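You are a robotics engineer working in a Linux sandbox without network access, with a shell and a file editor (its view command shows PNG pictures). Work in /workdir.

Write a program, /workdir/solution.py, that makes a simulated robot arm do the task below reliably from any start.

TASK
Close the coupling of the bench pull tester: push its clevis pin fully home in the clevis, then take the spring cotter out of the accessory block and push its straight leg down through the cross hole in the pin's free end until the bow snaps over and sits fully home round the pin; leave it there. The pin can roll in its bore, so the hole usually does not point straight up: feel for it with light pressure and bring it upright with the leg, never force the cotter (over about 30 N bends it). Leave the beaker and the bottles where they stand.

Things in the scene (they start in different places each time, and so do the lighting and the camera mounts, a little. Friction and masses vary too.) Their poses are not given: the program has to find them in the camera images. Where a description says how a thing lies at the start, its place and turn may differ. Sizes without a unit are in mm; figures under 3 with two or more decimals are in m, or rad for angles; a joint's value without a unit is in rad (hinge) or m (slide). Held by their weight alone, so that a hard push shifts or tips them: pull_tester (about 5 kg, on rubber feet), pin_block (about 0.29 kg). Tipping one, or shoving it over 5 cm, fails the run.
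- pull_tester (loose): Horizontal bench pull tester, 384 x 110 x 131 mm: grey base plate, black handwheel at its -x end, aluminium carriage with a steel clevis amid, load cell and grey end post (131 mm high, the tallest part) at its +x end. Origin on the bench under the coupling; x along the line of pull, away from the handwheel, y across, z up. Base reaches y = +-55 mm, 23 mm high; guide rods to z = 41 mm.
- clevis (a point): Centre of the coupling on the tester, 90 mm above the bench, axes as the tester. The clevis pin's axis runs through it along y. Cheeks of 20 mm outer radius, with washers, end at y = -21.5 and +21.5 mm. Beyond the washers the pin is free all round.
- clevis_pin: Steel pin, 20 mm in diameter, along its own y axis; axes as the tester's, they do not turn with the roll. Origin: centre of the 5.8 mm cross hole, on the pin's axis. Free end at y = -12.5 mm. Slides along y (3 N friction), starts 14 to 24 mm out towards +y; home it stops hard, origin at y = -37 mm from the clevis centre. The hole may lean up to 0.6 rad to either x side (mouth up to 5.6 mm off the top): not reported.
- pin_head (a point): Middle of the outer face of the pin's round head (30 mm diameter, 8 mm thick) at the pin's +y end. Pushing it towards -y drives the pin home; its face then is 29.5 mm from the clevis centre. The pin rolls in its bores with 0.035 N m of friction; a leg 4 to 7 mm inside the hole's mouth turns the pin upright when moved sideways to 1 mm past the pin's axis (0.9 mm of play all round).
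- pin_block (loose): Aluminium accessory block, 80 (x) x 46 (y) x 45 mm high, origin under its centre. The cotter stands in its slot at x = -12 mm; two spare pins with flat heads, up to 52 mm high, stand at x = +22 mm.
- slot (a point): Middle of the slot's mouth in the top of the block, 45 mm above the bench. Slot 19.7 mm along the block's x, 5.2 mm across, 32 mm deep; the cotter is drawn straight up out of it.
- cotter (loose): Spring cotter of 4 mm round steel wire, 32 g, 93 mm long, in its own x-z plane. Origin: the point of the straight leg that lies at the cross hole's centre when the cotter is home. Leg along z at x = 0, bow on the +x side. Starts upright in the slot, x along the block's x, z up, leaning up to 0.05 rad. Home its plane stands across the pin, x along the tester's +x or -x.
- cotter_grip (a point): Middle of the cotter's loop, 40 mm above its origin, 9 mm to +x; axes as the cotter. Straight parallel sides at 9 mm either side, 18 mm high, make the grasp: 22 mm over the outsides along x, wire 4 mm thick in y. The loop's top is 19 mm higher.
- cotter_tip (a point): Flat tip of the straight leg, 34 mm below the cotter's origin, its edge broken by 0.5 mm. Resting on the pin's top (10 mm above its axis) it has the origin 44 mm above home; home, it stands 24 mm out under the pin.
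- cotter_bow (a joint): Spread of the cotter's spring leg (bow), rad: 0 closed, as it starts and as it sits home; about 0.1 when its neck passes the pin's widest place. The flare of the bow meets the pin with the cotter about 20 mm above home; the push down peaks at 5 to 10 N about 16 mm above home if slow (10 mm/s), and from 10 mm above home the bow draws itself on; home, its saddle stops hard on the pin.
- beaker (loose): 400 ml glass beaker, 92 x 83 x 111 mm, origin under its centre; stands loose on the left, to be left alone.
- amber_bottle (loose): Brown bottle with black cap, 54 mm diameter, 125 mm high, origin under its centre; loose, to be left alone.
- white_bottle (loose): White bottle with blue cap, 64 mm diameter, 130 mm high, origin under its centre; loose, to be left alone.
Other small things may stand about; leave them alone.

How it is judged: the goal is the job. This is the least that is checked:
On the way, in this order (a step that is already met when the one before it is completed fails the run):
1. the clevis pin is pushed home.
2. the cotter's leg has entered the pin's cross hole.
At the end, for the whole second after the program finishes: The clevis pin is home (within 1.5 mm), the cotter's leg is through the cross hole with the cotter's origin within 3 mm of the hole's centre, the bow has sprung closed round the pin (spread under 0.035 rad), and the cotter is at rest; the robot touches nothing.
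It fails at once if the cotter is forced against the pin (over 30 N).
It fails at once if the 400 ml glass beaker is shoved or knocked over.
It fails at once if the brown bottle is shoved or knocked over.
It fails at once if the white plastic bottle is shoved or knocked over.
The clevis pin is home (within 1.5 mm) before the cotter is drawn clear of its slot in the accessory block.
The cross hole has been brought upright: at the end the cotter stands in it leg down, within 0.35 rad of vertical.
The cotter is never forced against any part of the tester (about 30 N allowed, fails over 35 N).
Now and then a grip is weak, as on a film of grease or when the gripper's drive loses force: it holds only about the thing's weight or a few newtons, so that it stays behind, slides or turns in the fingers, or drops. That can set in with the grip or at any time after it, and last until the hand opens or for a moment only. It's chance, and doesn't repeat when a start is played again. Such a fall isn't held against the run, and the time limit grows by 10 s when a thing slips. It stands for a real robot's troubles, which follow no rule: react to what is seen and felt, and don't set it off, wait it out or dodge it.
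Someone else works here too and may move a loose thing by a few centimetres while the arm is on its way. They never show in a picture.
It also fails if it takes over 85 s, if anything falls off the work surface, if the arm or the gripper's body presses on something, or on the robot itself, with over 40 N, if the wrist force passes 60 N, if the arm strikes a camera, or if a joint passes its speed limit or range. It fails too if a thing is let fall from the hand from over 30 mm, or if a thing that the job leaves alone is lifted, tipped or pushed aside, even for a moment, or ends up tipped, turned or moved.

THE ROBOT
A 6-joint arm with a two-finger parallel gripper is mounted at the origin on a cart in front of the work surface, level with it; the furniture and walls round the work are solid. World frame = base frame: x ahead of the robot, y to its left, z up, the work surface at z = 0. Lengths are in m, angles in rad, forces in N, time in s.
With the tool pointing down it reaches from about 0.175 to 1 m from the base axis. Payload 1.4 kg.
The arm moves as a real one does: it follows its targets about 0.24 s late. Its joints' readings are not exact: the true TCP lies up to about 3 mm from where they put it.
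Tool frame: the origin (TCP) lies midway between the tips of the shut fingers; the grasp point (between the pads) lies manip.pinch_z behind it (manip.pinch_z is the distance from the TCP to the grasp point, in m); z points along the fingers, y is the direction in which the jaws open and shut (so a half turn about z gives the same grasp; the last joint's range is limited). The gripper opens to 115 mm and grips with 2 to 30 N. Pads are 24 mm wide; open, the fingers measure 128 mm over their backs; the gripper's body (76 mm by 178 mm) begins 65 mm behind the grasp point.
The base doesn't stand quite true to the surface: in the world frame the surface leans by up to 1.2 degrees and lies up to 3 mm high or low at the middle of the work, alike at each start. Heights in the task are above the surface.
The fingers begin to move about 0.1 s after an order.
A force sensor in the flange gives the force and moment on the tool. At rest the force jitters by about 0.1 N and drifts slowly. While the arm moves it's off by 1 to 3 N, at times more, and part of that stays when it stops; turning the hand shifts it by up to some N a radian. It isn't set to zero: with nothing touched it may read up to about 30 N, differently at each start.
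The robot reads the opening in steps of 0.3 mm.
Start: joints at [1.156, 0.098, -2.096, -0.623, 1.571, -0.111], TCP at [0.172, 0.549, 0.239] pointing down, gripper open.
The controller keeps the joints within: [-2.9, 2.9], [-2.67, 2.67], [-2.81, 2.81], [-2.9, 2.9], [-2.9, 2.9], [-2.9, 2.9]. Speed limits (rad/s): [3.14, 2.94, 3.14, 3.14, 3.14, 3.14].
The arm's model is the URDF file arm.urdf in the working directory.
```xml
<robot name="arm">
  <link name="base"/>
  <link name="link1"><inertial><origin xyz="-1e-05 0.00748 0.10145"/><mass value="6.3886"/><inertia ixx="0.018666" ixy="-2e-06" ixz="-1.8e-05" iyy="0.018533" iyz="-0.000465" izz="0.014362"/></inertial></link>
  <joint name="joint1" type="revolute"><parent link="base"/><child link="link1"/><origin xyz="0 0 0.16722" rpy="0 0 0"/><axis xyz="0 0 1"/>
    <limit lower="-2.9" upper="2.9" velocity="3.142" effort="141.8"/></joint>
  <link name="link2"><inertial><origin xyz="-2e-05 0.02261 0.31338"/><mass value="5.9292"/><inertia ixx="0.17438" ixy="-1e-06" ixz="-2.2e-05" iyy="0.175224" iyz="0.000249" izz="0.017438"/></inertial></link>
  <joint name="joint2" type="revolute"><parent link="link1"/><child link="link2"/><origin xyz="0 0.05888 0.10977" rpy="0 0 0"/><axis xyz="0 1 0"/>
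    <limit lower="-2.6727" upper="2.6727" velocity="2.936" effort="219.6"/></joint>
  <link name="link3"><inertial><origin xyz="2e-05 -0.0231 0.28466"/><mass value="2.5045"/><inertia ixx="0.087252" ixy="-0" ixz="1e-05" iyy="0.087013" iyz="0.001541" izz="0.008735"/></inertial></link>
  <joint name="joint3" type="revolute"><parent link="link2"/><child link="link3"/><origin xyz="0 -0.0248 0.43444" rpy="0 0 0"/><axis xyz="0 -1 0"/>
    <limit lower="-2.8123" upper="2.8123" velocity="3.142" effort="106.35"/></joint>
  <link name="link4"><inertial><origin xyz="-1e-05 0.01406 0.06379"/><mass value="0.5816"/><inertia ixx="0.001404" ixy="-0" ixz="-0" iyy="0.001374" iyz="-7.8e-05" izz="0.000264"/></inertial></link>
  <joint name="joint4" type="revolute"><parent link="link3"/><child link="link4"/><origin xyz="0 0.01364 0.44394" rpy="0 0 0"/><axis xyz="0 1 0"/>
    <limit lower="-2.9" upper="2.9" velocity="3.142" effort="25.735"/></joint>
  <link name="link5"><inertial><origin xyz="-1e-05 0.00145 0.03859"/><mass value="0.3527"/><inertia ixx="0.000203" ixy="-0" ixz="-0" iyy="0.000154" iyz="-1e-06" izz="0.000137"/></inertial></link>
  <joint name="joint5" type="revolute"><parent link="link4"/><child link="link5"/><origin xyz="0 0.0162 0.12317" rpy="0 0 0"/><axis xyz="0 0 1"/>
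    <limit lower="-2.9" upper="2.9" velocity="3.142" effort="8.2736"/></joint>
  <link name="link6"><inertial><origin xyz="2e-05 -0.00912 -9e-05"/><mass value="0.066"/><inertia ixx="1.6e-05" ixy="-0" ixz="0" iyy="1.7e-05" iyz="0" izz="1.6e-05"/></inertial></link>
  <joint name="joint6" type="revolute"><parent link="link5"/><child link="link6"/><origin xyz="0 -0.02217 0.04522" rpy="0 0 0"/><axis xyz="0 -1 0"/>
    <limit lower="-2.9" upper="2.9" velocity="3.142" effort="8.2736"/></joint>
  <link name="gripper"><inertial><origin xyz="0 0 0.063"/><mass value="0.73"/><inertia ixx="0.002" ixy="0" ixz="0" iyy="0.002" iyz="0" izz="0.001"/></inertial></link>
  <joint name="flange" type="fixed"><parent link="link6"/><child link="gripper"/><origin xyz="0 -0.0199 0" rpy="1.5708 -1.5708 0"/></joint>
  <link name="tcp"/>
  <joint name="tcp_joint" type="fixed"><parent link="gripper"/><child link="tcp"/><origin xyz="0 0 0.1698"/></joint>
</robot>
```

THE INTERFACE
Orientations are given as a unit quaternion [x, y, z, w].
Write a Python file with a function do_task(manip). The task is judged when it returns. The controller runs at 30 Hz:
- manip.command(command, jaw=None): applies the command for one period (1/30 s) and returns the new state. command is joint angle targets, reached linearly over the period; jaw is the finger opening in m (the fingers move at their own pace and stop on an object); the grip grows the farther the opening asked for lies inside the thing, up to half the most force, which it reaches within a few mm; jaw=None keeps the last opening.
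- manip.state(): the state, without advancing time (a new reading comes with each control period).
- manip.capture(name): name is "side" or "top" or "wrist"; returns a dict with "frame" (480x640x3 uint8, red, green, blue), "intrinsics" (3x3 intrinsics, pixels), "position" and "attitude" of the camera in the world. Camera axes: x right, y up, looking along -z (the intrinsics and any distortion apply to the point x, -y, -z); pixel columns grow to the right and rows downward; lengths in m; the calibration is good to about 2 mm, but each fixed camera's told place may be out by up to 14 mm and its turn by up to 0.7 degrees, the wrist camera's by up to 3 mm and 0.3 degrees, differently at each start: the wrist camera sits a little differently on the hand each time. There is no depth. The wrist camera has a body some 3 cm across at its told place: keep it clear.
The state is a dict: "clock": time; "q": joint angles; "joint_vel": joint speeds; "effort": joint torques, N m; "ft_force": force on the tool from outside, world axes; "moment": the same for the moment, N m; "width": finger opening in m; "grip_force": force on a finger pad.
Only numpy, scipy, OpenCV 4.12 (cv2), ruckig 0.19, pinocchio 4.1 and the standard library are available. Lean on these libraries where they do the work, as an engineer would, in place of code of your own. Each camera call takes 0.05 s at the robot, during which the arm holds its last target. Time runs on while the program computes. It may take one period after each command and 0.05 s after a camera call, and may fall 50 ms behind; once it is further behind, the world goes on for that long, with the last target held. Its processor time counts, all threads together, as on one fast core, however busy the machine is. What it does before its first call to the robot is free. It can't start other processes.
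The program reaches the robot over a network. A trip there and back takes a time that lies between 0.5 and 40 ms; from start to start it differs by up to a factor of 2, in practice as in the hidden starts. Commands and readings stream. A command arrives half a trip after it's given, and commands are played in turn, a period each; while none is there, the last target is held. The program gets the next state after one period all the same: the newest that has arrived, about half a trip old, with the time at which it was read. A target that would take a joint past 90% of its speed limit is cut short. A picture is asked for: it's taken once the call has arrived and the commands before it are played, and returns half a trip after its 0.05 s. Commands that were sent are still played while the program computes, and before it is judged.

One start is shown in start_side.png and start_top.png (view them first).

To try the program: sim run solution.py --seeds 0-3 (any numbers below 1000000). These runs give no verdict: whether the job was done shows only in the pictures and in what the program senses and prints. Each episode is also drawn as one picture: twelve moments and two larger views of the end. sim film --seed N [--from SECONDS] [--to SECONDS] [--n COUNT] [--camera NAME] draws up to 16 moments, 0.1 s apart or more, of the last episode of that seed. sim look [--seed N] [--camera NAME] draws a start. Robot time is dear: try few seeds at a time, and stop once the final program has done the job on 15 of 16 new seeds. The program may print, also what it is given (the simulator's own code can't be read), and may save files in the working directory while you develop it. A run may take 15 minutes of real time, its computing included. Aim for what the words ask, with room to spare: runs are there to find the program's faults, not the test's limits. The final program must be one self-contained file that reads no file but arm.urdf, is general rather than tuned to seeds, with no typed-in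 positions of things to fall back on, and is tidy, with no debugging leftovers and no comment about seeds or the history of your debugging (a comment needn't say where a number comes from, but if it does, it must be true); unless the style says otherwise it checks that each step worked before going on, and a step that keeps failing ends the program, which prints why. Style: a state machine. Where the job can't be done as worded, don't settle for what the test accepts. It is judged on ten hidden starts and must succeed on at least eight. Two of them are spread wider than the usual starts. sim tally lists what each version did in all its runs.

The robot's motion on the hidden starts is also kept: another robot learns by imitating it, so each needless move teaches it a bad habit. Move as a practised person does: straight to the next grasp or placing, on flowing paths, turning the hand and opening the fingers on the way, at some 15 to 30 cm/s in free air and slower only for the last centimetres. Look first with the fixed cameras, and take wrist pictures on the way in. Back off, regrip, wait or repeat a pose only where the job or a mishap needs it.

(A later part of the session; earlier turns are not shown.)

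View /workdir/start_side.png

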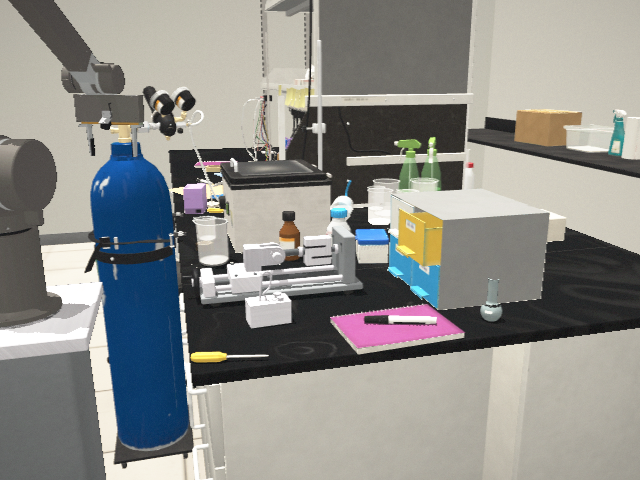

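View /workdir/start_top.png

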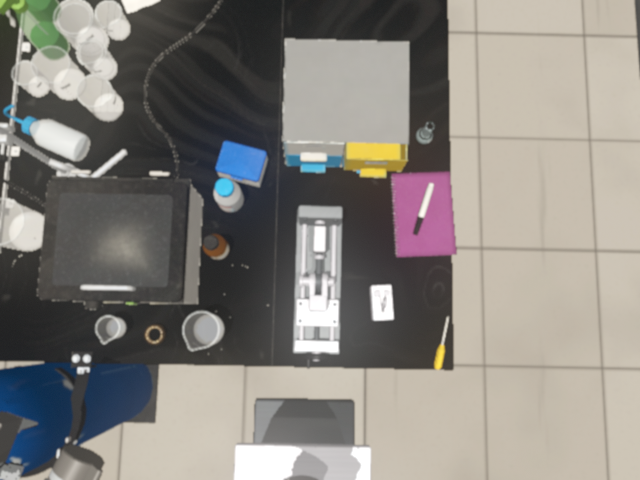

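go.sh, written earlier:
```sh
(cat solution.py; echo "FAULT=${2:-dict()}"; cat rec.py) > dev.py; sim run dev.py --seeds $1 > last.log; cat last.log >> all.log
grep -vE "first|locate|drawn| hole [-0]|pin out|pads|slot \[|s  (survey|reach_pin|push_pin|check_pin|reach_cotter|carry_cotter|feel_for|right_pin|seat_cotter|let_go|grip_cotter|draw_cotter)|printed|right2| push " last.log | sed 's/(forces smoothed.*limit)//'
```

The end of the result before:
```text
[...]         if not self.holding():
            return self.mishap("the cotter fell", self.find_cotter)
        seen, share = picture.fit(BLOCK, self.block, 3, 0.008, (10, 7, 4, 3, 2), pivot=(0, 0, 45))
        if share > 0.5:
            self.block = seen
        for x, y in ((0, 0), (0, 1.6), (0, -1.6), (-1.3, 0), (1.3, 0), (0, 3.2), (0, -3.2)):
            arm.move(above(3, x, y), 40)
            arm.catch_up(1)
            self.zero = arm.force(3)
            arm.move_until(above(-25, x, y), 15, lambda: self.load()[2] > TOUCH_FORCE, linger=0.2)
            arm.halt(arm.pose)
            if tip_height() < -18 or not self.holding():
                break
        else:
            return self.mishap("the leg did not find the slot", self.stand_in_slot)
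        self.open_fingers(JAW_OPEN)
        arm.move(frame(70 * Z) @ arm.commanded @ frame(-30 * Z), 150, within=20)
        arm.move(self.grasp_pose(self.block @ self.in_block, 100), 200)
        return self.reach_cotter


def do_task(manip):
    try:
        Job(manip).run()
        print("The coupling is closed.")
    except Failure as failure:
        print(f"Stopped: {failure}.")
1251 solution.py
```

```bash
cd /workdir && grep -n DBG solution.py; wc -l solution.py; sed -n 1,520p solution.py
```

```bash
cd /workdir && sed -n 520,900p solution.py
```

```bash
cd /workdir && sed -n 900,1300p solution.py; cat go.sh; cat ed.py
```

```text
1251 solution.py
"""Close the pull tester's coupling: push the clevis pin home and fit the spring cotter.

Things are found by matching edge models to the camera pictures. The job itself is the
state machine in class Job. Lengths are in mm, angles in rad, forces in N.
"""
import copy
import itertools
import time
from collections import Counter

import cv2
import numpy as np
import pinocchio as pin
import ruckig
from numpy.linalg import inv, norm
from scipy.spatial.transform import Rotation

cv2.setNumThreads(1)

PERIOD = 1 / 30
X, Y, Z = np.eye(3)
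DOWN = np.diag([1.0, -1.0, -1.0])

PIN_RADIUS, HOLE_RADIUS = 10.0, 2.9
HOLE = np.array([0.0, -37.0, 90.0])      # centre of the cross hole in the tester, pin home
HEAD_HOME, PIN_TRAVEL = 29.5, 24.0       # y of the head's face when home; farthest it starts out
WIRE = np.array([(0, -34), (0, 50), (4.2, 55), (9, 56.5), (13.8, 55), (18, 50), (18, 25), (5.6, 11.2),
                 (11.7, 3.9), (11.9, -4.3), (7.5, -11.1), (14.5, -20.4)])   # the cotter's centre line, x and z
TIP, GRIP = np.array([0.0, 0.0, -34.0]), np.array([9.0, 0.0, 40.0])        # in the cotter
MIDDLE = np.array([7.1, 0.0, 12.0])      # of the cotter; in the slot it is on the slot's centre line
IN_SLOT = np.array([-19.1, 0.0, 47.0])   # the upright cotter's origin in the block
SLOT_DEPTH = 32.0
FINGER_HALF_WIDTH = 12.0
FLARE_HEIGHT = 20.0                      # above home, where the bow first meets the pin
JAW_WIDE, JAW_OPEN, JAW_BENCH, JAW_LOOSE, JAW_GRIP = 115.0, 60.0, 36.0, 28.0, 10.0
SLANT = 0.7                              # of the tool when it takes a fallen cotter

TOUCH_FORCE = 2.5                        # feeling for the hole
PIN_FORCE = 7.0                          # the pin's hard stop
SEAT_FORCE = 19.0                        # the most the cotter is pushed with
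FIRM_GRIP = 7.0                          # on a pad; a sound grip gives 15


# ---------------------------------------------------------------- geometry

def frame(position, rotation=np.eye(3)):
    pose = np.eye(4)
    pose[:3, :3], pose[:3, 3] = rotation, position
    return pose


def turn(rotation_vector):
    return cv2.Rodrigues(np.asarray(rotation_vector, float))[0]


def turned(pose, rotation_vector, pivot=(0.0, 0.0, 0.0)):
    """The pose turned about a point of its own, in its own axes."""
    rotation = turn(rotation_vector)
    return pose @ frame(pivot - rotation @ pivot, rotation)


def apply(pose, points):
    return np.asarray(points, float) @ pose[:3, :3].T + pose[:3, 3]


def unit(vectors):
    return vectors / np.maximum(norm(vectors, axis=-1, keepdims=True), 1e-9)


def grid(xs, ys, zs):
    return np.stack(np.meshgrid(xs, ys, zs), -1).reshape(-1, 3).astype(float)


def wrap(angle):
    return (angle + np.pi) % (2 * np.pi) - np.pi


def spread(span, step):
    count = int(span / step + 1e-6)
    return np.arange(-count, count + 1) * step


# ---------------------------------------------------------------- edge models

class Shape:
    """Points on the edges of a solid built from boxes, cylinders and wires."""

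    def __init__(self, spacing):
        self.spacing = spacing
        self.rows = np.zeros((0, 14))    # point, tangent, two face normals, rounding, side of a wire
        self.boxes, self.cylinders = [], []

    def add(self, points, tangent, face1, face2, radius, side=0):
        rows = np.zeros((len(points), 14))
        rows[:, 0:3], rows[:, 3:6], rows[:, 6:9], rows[:, 9:12] = points, tangent, face1, face2
        rows[:, 12], rows[:, 13] = radius, side
        self.rows = np.vstack([self.rows, rows])

    def line(self, a, b):
        count = max(1, round(norm(b - a) / self.spacing))
        return a + np.outer((np.arange(count) + 0.5) / count, b - a)

    def box(self, xs, ys, zs, radius=0.0):
        limits, axes = np.array([xs, ys, zs], float), np.eye(3)
        self.boxes.append(limits + [0.3 * radius, -0.3 * radius])
        inner = limits + [radius, -radius]
        for k, i, j in ((0, 1, 2), (1, 2, 0), (2, 0, 1)):
            for a, b in ((0, 0), (0, 1), (1, 0), (1, 1)):
                ends = np.zeros((2, 3))
                ends[:, k], ends[:, i], ends[:, j] = inner[k], inner[i, a], inner[j, b]
                self.add(self.line(*ends), axes[k], (2 * a - 1) * axes[i], (2 * b - 1) * axes[j], radius)

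    def wire(self, path, radius):
        path = np.asarray(path, float)
        for a, b in zip(path, path[1:]):
            for side in (-1, 1):
                self.add(self.line(a, b), unit(b - a), 0, 0, radius, side)

    def cylinder(self, k, span, centre, radius, rims=(0, 1), sides=True):
        """A cylinder along axis k, with its centre in the other two coordinates."""
        (i, j), axes = [a for a in range(3) if a != k], np.eye(3)
        ends = np.zeros((2, 3))
        ends[:, k], ends[:, i], ends[:, j] = span, centre[0], centre[1]
        self.cylinders.append((k, [i, j], span, centre, radius))
        if sides:
            self.wire(ends, radius)
        count = max(16, int(2 * np.pi * radius / min(self.spacing, 5)))
        angles = np.linspace(0, 2 * np.pi, count, endpoint=False)
        radial = np.outer(np.cos(angles), axes[i]) + np.outer(np.sin(angles), axes[j])
        for end in rims:
            self.add(ends[end] + radius * radial, np.cross(axes[k], radial), (2 * end - 1) * axes[k], radial, 0)

    def hides(self, points, eye):
        """Which of the points the solid hides from the eye."""
        ray = eye - points
        ray = unit(np.where(np.abs(ray) < 1e-6, 1e-6, ray))
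        hidden = np.zeros(len(points), bool)
        for limits in self.boxes:
            a, b = (limits[:, 0] - points) / ray, (limits[:, 1] - points) / ray
            hidden |= np.maximum(a, b).min(1) - np.maximum(np.minimum(a, b).max(1), 0) > 1.0
        for k, others, span, centre, radius in self.cylinders:
            p, d = points[:, others] - centre, ray[:, others]
            dd, pd = (d * d).sum(1), (p * d).sum(1)
            root = np.sqrt(np.maximum(pd ** 2 - dd * ((p * p).sum(1) - (radius - 0.1) ** 2), 0))
            a, b = (span[0] - points[:, k]) / ray[:, k], (span[1] - points[:, k]) / ray[:, k]
            enter = np.maximum((-pd - root) / dd, np.minimum(a, b))
            leave = np.minimum((-pd + root) / dd, np.maximum(a, b))
            hidden |= leave - np.maximum(enter, 0) > 1.0
        return hidden

    def outline(self, eye, creases):
        """Points, tangents and outward normals of the edges seen from the eye."""
        point, tangent, face1, face2 = (self.rows[:, i:i + 3] for i in (0, 3, 6, 9))
        radius, side = self.rows[:, 12], self.rows[:, 13]
        view = eye - point
        front1, front2 = (face1 * view).sum(1) > 0, (face2 * view).sum(1) > 0
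        normal = unit(np.cross(tangent, view))
        normal *= np.where(side != 0, side, np.sign((normal * (face1 + face2)).sum(1) + 1e-9))[:, None]
        silhouette = (side != 0) | (front1 ^ front2)
        point = point + radius[:, None] * np.where(silhouette[:, None], normal, unit(face1 + face2))
        seen = np.flatnonzero(silhouette | (front1 & front2 & (radius < 1.6) & creases))
        seen = seen[~self.hides(point[seen], eye)]
        return point[seen], tangent[seen], normal[seen]


def tester_shape():
    shape = Shape(6)
    shape.box((-165, 185), (-55, 55), (9, 22.8), 3)                 # base plate
    shape.box((141.5, 169.5), (-50, 50), (20, 131), 4)              # end post
    shape.box((-159, -135), (-50, 50), (20, 54.6), 2)               # bearing block
    shape.box((-101, -39), (-49, 49), (26, 60), 2.5)                # carriage
    shape.box((-67, -33.2), (-19.25, 19.25), (55, 110), 1)          # root of the clevis
    shape.box((66.4, 124.4), (-13, 13), (59, 121.3), 3)             # load cell
    for side in (-1, 1):
        cheek = sorted((8.75 * side, 19.25 * side))
        shape.box((-33.2, 0), cheek, (70, 110))
        shape.cylinder(1, cheek, (0, 90), 20, sides=False)
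        shape.cylinder(0, (-135, 141.5), (36 * side, 36), 5.1, rims=())             # guide rod
        for x in (-90, -50):
            shape.cylinder(2, (58, 61.7), (x, 40 * side), 4, rims=(1,), sides=False)  # screw head
    shape.cylinder(0, (-135, 141.5), (0, 35), 6, rims=())           # lead screw
    shape.cylinder(0, (18, 66.4), (0, 90), 7.5, rims=())            # pull rod
    shape.cylinder(0, (52.5, 60.2), (0, 90), 11)                    # its nut
    shape.cylinder(1, (-8, 8), (0, 90), 19, rims=())                # its eye
    return shape


def pin_shape():
    """The parts of the clevis pin that stand out of the clevis when it is home."""
    shape = Shape(1.5)
    shape.cylinder(1, (-48.5, -24), (0, 90), PIN_RADIUS, rims=())
    shape.cylinder(1, (-49.5, -48.5), (0, 90), PIN_RADIUS - 0.6, rims=(0,), sides=False)
    shape.cylinder(1, (21.5, HEAD_HOME - 0.4), (0, 90), 15)
    return shape


def block_shape():
    shape = Shape(3)
    shape.box((-40, 40), (-23, 23), (0, 45))
    return shape


def cotter_shape():
    shape = Shape(1.5)
    shape.wire([(x, 0, z) for x, z in WIRE], 2)
    shape.cylinder(2, (-34, -30), (0, 0), 1.8, rims=(0,), sides=False)
    return shape


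def pad_shape(width):
    shape = Shape(1.5)
    for side in (-1, 1):
        shape.box((-10.85, 10.85), sorted((side * (width / 2 - 0.27), side * (width / 2 + 2.8))), (-49.6, -3))
    return shape


def finger_shape(width):
    """The fingers as something that hides a thing between them."""
    shape = Shape(50)
    for side in (-1, 1):
        shape.box((-10.85, 10.85), sorted((side * (width / 2 - 0.9), side * (width / 2 + 3))), (-49.6, -3))
        shape.box((-13, 13), sorted((side * (width / 2 + 3), side * (width / 2 + 9))), (-70, 0))
    return shape


def plan_template(half, patches):
    """A thing's brightness seen from above on the dark bench: patches (x0, x1, half y, value)."""
    x, y = np.meshgrid(np.arange(-half[0], half[0]) + 0.5, np.arange(-half[1], half[1]) + 0.5)
    image = np.zeros(x.shape, np.float32)
    for x0, x1, half_y, value in patches:
        image[(x > x0) & (x < x1) & (abs(y) < half_y)] = value
    return cv2.resize(image, None, fx=1 / PLAN_CELL, fy=1 / PLAN_CELL, interpolation=cv2.INTER_AREA)


def wire_template():
    """The cotter lying flat, centred on MIDDLE, its z along the template's y."""
    image = np.zeros((108, 36), np.float32)
    cv2.polylines(image, [np.round(WIRE - MIDDLE[[0, 2]] + (17.5, 53.5)).astype(np.int32)], False, 1.0, 4)
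    return cv2.resize(cv2.GaussianBlur(image, (0, 0), 1.0), None, fx=1 / WIRE_CELL, fy=1 / WIRE_CELL,
                      interpolation=cv2.INTER_AREA)


PLAN_CELL, WIRE_CELL = 5.0, 2.0
TESTER, PIN, BLOCK, COTTER = tester_shape(), pin_shape(), block_shape(), cotter_shape()
TESTER_PLAN = plan_template((200, 80), [(-165, 185, 55, 0.75), (-159, -135, 50, 1), (-101, -39, 49, 1),
                                        (-20, 66, 8, 0.3), (70, 130, 13, 1)])
BLOCK_PLAN = plan_template((55, 40), [(-42, 42, 25, 1)])
COTTER_PLAN = wire_template()


# ---------------------------------------------------------------- vision

class Picture:
    """A camera picture and the ways of finding a shape in it.

    Long searches call breathe() now and then, so that the arm keeps moving meanwhile.
    A polarity of +1 (-1) looks only for outlines that are brighter (darker) inside.
    """

    def __init__(self, shot, breathe):
        self.rgb, self.K, self.breathe = shot["frame"], np.asarray(shot["intrinsics"], float), breathe
        self.pose = frame(1000 * np.asarray(shot["position"]), Rotation.from_quat(shot["attitude"]).as_matrix() @ DOWN)
        self.grey = cv2.cvtColor(self.rgb, cv2.COLOR_RGB2GRAY).astype(np.float32)
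        self.smooth = cv2.GaussianBlur(self.grey, (0, 0), 0.7)
        self.free = np.ones(self.grey.shape, np.uint8)
        self.tool = self.width = None    # for wrist pictures: the tool's pose and the finger opening
        self.solids = []                 # (shape, pose) of what may hide the thing looked for

    def pixels(self, in_camera):
        return in_camera[..., :2] / in_camera[..., 2:] * self.K[0, 0] + self.K[:2, 2]

    def project(self, points):
        return self.pixels(apply(inv(self.pose), points))

    @staticmethod
    def sample(image, uv):
        uv = uv.astype(np.float32)
        return cv2.remap(image, uv[..., 0], uv[..., 1], cv2.INTER_LINEAR, borderMode=cv2.BORDER_REPLICATE)

    def usable(self, uv):
        u, v = np.round(uv).astype(int).T
        rows, columns = self.free.shape
        inside = (u > 3) & (u < columns - 4) & (v > 3) & (v < rows - 4)
        return inside & (self.free[v.clip(0, rows - 1), u.clip(0, columns - 1)] > 0)

    def mask_fingers(self):
        for side in (-1, 1):
            finger = [(x, y, z) for x in (-13, 13) for y, z in ((0.8, -1), (7.5, -1), (0.8, -72), (24, -72))]
            for part in (finger, grid((-20, 20), (-6, 50), (-62, -74))):
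                corners = (np.array(part) + self.width / 2 * Y) * [1, side, 1]
                hull = cv2.convexHull(self.project(apply(self.tool, corners)).round().astype(np.int32))
                cv2.fillConvexPoly(self.free, hull, 0)

    def behind(self, *solids):
        """The picture for finding a thing between the fingers and behind the (shape, pose) given."""
        picture = copy.copy(self)
        picture.free, picture.solids = np.ones_like(self.free), [(finger_shape(self.width), self.tool), *solids]
        return picture

    def edges(self, shape, pose, polarity):
        """The shape's visible edge points, their pixels and their outward normals in the picture."""
        in_camera = inv(self.pose) @ pose
        point, tangent, normal = shape.outline(inv(in_camera)[:3, 3], creases=polarity == 0)
        for solid, place in self.solids:
            seen = ~solid.hides(apply(inv(place) @ pose, point), apply(inv(place), self.pose[:3, 3]))
            point, tangent, normal = point[seen], tangent[seen], normal[seen]
        uv = self.pixels(apply(in_camera, point))
        along = self.pixels(apply(in_camera, point + 0.5 * tangent)) - uv
        outward = self.pixels(apply(in_camera, point + 0.5 * normal)) - uv
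        across = unit(along[:, ::-1] * [1, -1])
        return point, uv, across * np.sign((across * outward).sum(1) + 1e-12)[:, None]

    def nearest_steps(self, uv, across, reach, polarity):
        """Offset along each normal to the most plausible step in brightness, and its strength."""
        offsets = np.arange(-reach - 1, reach + 1.1, 0.5)
        line = uv[:, None] + offsets[None, :, None] * across[:, None]
        along = across[:, None, ::-1] * [1.2, -1.2]
        profile = sum(self.sample(self.smooth, line + k * along) for k in (-1, 0, 1)) / 3
        slope = profile[:, :-2] - profile[:, 2:]
        slope = np.maximum(polarity * slope, 0) if polarity else np.abs(slope)
        middle, offsets = slope[:, 1:-1], offsets[2:-2]
        peak = (middle >= slope[:, :-2]) & (middle > slope[:, 2:])
        best = (peak * np.minimum(middle, 25) * np.exp(-(offsets / reach) ** 2)).argmax(1)
        n = np.arange(len(uv))
        a, b, c = slope[n, best], slope[n, best + 1], slope[n, best + 2]
        fine = np.clip(0.5 * (a - c) / np.minimum(a - 2 * b + c, -1e-6), -0.5, 0.5)
        return offsets[best] + 0.5 * fine, b * peak[n, best]

    def fit(self, shape, guess, shift, swing, reaches=(6, 4, 3, 2, 2), polarity=0, pivot=(0.0, 0.0, 0.0)):
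        """Refine a pose that is uncertain by shift along and swing about the shape's axes.

        Returns the pose and the share of the shape's edges that the picture confirms.
        """
        prior = 1 / np.concatenate([np.broadcast_to(shift, 3), np.broadcast_to(swing, 3)]) ** 2
        change, pose, share = np.zeros(6), guess, 0.0
        for i, reach in enumerate(reaches):
            self.breathe()
            if i in (0, 2):
                point, uv, across = self.edges(shape, pose, polarity)
                usable = self.usable(uv)
                point, across = point[usable], across[usable]
                if len(point) < 20:
                    return guess, 0.0
            in_camera = inv(self.pose) @ pose
            p = apply(in_camera, point)
            offset, strength = self.nearest_steps(self.pixels(p), across, reach, polarity)
            gain = np.column_stack([across, -(across * p[:, :2]).sum(1) / p[:, 2]]) * self.K[0, 0] / p[:, 2:]
            gain = gain @ in_camera[:3, :3]
            J = np.hstack([gain, np.cross(point - pivot, gain)])
            step = np.zeros(6)
            for scale in (reach / 2, reach / 3, reach / 4):
                weight = np.clip((strength - 2) / 10, 0, 1) / (1 + ((offset - J @ step) / scale) ** 2) ** 2
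                step = np.linalg.solve(J.T @ (weight[:, None] * J) + np.diag(prior),
                                       J.T @ (weight * offset) - prior * change)
            change += step
            pose = turned(guess @ frame(change[:3]), change[3:], pivot)
            share = np.mean((np.abs(offset - J @ step) < 0.8) & (strength > 3))
        return pose, share

    def search(self, shape, poses, moves, blur, polarity=0):
        """The best matching of the poses, each shifted by each of the moves in its own axes."""
        soft = cv2.GaussianBlur(np.sqrt(self.grey + 10), (0, 0), blur)
        slope = np.dstack([cv2.Sobel(soft, -1, 1, 0), cv2.Sobel(soft, -1, 0, 1)])
        slope *= (self.free / np.maximum(cv2.magnitude(slope[..., 0], slope[..., 1]), 2.0))[..., None]
        slope[[0, -1]] = slope[:, [0, -1]] = 0
        best_score, best = -np.inf, poses[0]
        for pose in poses:
            point, _, across = self.edges(shape, pose, polarity)
            if len(point) < 20:
                continue
            pick = np.linspace(0, len(point) - 1, min(160, len(point))).astype(int)
            in_camera = inv(self.pose) @ pose
            point, (nu, nv) = apply(in_camera, point[pick]), across[pick].T.astype(np.float32)
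            for part in np.array_split(moves, 1 + len(moves) // 800):
                self.breathe()
                g = self.sample(slope, self.pixels(point + (part @ in_camera[:3, :3].T)[:, None]))
                normal, tangent = g[..., 0] * nu + g[..., 1] * nv, g[..., 0] * nv - g[..., 1] * nu
                score = ((-polarity * normal if polarity else np.abs(normal)) - np.abs(tangent)).mean(1)
                if score.max() > best_score:
                    best_score, best = score.max(), pose @ frame(part[score.argmax()])
        return best

    def match_planes(self, image, template, planes, cell, size, contrast):
        """Match a template to the image as it falls on a square of each plane. Returns (score, pose), best first."""
        corner = -(size - 1) / 2 * cell
        cells = np.array([[cell, 0, corner], [0, cell, corner], [0, 0, 1]])
        pattern, matches = template - template.mean(), []
        for plane in planes:
            self.breathe()
            warp = self.K @ (inv(self.pose) @ plane)[:3, [0, 1, 3]] @ cells
            plan = cv2.warpPerspective(image, warp, (size, size), flags=cv2.INTER_LINEAR | cv2.WARP_INVERSE_MAP,
                                       borderMode=cv2.BORDER_REPLICATE)
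            strength = cv2.matchTemplate(plan, pattern, cv2.TM_CCORR) / (pattern ** 2).sum()
            scores = cv2.matchTemplate(plan, template, cv2.TM_CCOEFF_NORMED) * np.clip(strength / contrast, 0, 1)
            _, score, _, spot = cv2.minMaxLoc(scores)
            middle = corner + (spot + (np.array(template.shape[::-1]) - 1) / 2) * cell
            matches.append((score, plane @ frame((*middle, 0))))
        return sorted(matches, key=lambda match: -match[0])

    def find_from_above(self, template, yaws):
        """Find a bright thing on the bench in front of the robot. Returns its pose and the score."""
        size, height = 220, 42.0
        white = cv2.GaussianBlur(self.rgb.min(2).astype(np.float32), (0, 0), 0.8)
        planes = [frame((size * PLAN_CELL / 2, 0, height), turn(yaw * Z)) for yaw in yaws]
        score, pose = self.match_planes(white, template, planes, PLAN_CELL, size, 90)[0]
        return pose @ frame(-height * Z), score

    def find_lying_cotter(self, bench):
        """The pose of the cotter lying flat round the origin of the bench pose, or None."""
        thin = cv2.morphologyEx(np.sqrt(self.smooth), cv2.MORPH_TOPHAT, np.ones((11, 11), np.uint8))
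        planes = [bench @ frame(2 * Z, turn(yaw * Z) @ turn(side * X))
                  for yaw in spread(np.pi, 0.08) for side in (0, np.pi)]
        fits = []
        for _, plane in self.match_planes(np.minimum(thin, 4), COTTER_PLAN, planes, WIRE_CELL, 200, 1.5)[:6]:
            guess = turned(plane, -np.pi / 2 * X) @ frame(-MIDDLE)
            fits.append(self.fit(COTTER, guess, 2, (0.03, 0.05, 0.03), (3, 3, 2, 2), polarity=1, pivot=MIDDLE))
        pose, share = max(fits, key=lambda result: result[1])
        return pose if share > 0.75 else None

    def bare_bench(self, cotter, beside):
        """Whether a cotter could lie there with room for the fingers, the bench being as dark as beside it."""
        ground = cv2.morphologyEx(self.smooth, cv2.MORPH_OPEN, np.ones((15, 15), np.uint8))
        patch = grid(GRIP[0] + spread(30, 6), 0, np.arange(-42, 68, 6))
        there, here = (self.project(apply(pose, patch)) for pose in (cotter, beside))
        limit = np.median(self.sample(ground, here[None])) + 25
        return self.usable(there).all() and self.sample(ground, there[None]).max() < limit

    def hole_scores(self, tester):
        """How well the cross hole's mouth shows at each of ROLLS and SLIDES."""
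        angles = np.linspace(0, 2 * np.pi, 24, endpoint=False)
        level = np.log(self.smooth + 10)
        roll, slide = ROLLS[:, None, None], SLIDES[None, :, None]

        def ring(radius):
            x, y = radius * np.cos(angles), radius * np.sin(angles)
            z = np.sqrt(PIN_RADIUS ** 2 - x ** 2)
            points = np.stack(np.broadcast_arrays(x * np.cos(roll) + z * np.sin(roll), y + slide,
                                                  z * np.cos(roll) - x * np.sin(roll)), -1)
            return self.sample(level, self.project(apply(tester, points.reshape(-1, len(angles), 3) + HOLE)))

        step = np.tanh((ring(HOLE_RADIUS + 0.6) - ring(HOLE_RADIUS - 0.6)) / 0.1)
        return step.mean(1).reshape(len(ROLLS), len(SLIDES))


ROLLS, SLIDES = spread(0.8, 0.02), spread(2.0, 0.2)


# ---------------------------------------------------------------- motion

class Arm:
    """Streams jerk-limited tool motion; a new goal blends into the motion under way.

    The planned coordinates are x, y, z, the yaw of the downward tool and two tilts.
    """

    def __init__(self, manip):
        self.manip = manip
        self.model = pin.buildModelFromUrdf("arm.urdf")
        self.data, self.tcp = self.model.createData(), self.model.getFrameId("tcp")
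        self.planner = ruckig.Ruckig(6, PERIOD)
        self.plan, self.planned = ruckig.InputParameter(6), ruckig.OutputParameter(6)
        self.plan.synchronization = ruckig.Synchronization.Phase
        self.plan.max_acceleration = [700, 700, 700, 3.5, 3, 3]
        self.plan.max_jerk = [5000, 5000, 5000, 25, 25, 25]
        self.state = manip.state()
        self.q = np.array(self.state["q"], float)
        self.forces = [np.array(self.state["ft_force"])]
        self.jaw, self.done, self.stamp = self.width, True, time.process_time()
        self.halt(self.pose)

    @property
    def pose(self):
        pin.framesForwardKinematics(self.model, self.data, np.asarray(self.state["q"], float))
        placement = self.data.oMf[self.tcp]
        return frame(1000 * placement.translation, placement.rotation)

    @property
    def commanded(self):
        return self.pose_at(self.plan.current_position)

    @property
    def width(self):
        return 1000 * self.state["width"]

    @property
    def remaining(self):
        return norm(np.subtract(self.plan.target_position, self.plan.current_position)[:3])

    def force(self, periods=2):
        return np.mean(self.forces[-periods:], axis=0)

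    @staticmethod
    def pose_at(c):
        return frame(c[:3], turn((c[4], c[5], 0)) @ turn(c[3] * Z) @ DOWN)

    @staticmethod
    def coordinates(pose):
        axis = np.cross(Z, -pose[:3, 2])
        tilt = unit(axis) * np.arctan2(norm(axis), -pose[2, 2])
        level, outward = turn(-tilt) @ pose[:3, 0], np.arctan2(pose[1, 3], pose[0, 3])
        yaw = outward + wrap(np.arctan2(level[1], level[0]) - outward)     # keeps to the last joint's range
        return np.array([*pose[:3, 3], yaw, *tilt[:2]])

    def joints_for(self, pose, q):
        goal = pin.SE3(pose[:3, :3].copy(), pose[:3, 3] / 1000)
        for _ in range(20):
            pin.framesForwardKinematics(self.model, self.data, q)
            error = pin.log6(self.data.oMf[self.tcp].actInv(goal)).vector
            if np.abs(error).max() < 1e-7:
                break
            J = pin.computeFrameJacobian(self.model, self.data, q, self.tcp)
            q = q + np.linalg.solve(J.T @ J + 1e-6 * np.eye(6), J.T @ error)
        return q

    def can_reach(self, pose):
        """Whether the joints stay in range on the way to a pose, and the wrist ends well above the bench."""
        q = self.q
        for c in np.linspace(self.plan.current_position, self.coordinates(pose), 20):
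            q = self.joints_for(self.pose_at(c), q)
            if np.any(np.abs(q) > self.model.upperPositionLimit - 0.08):
```

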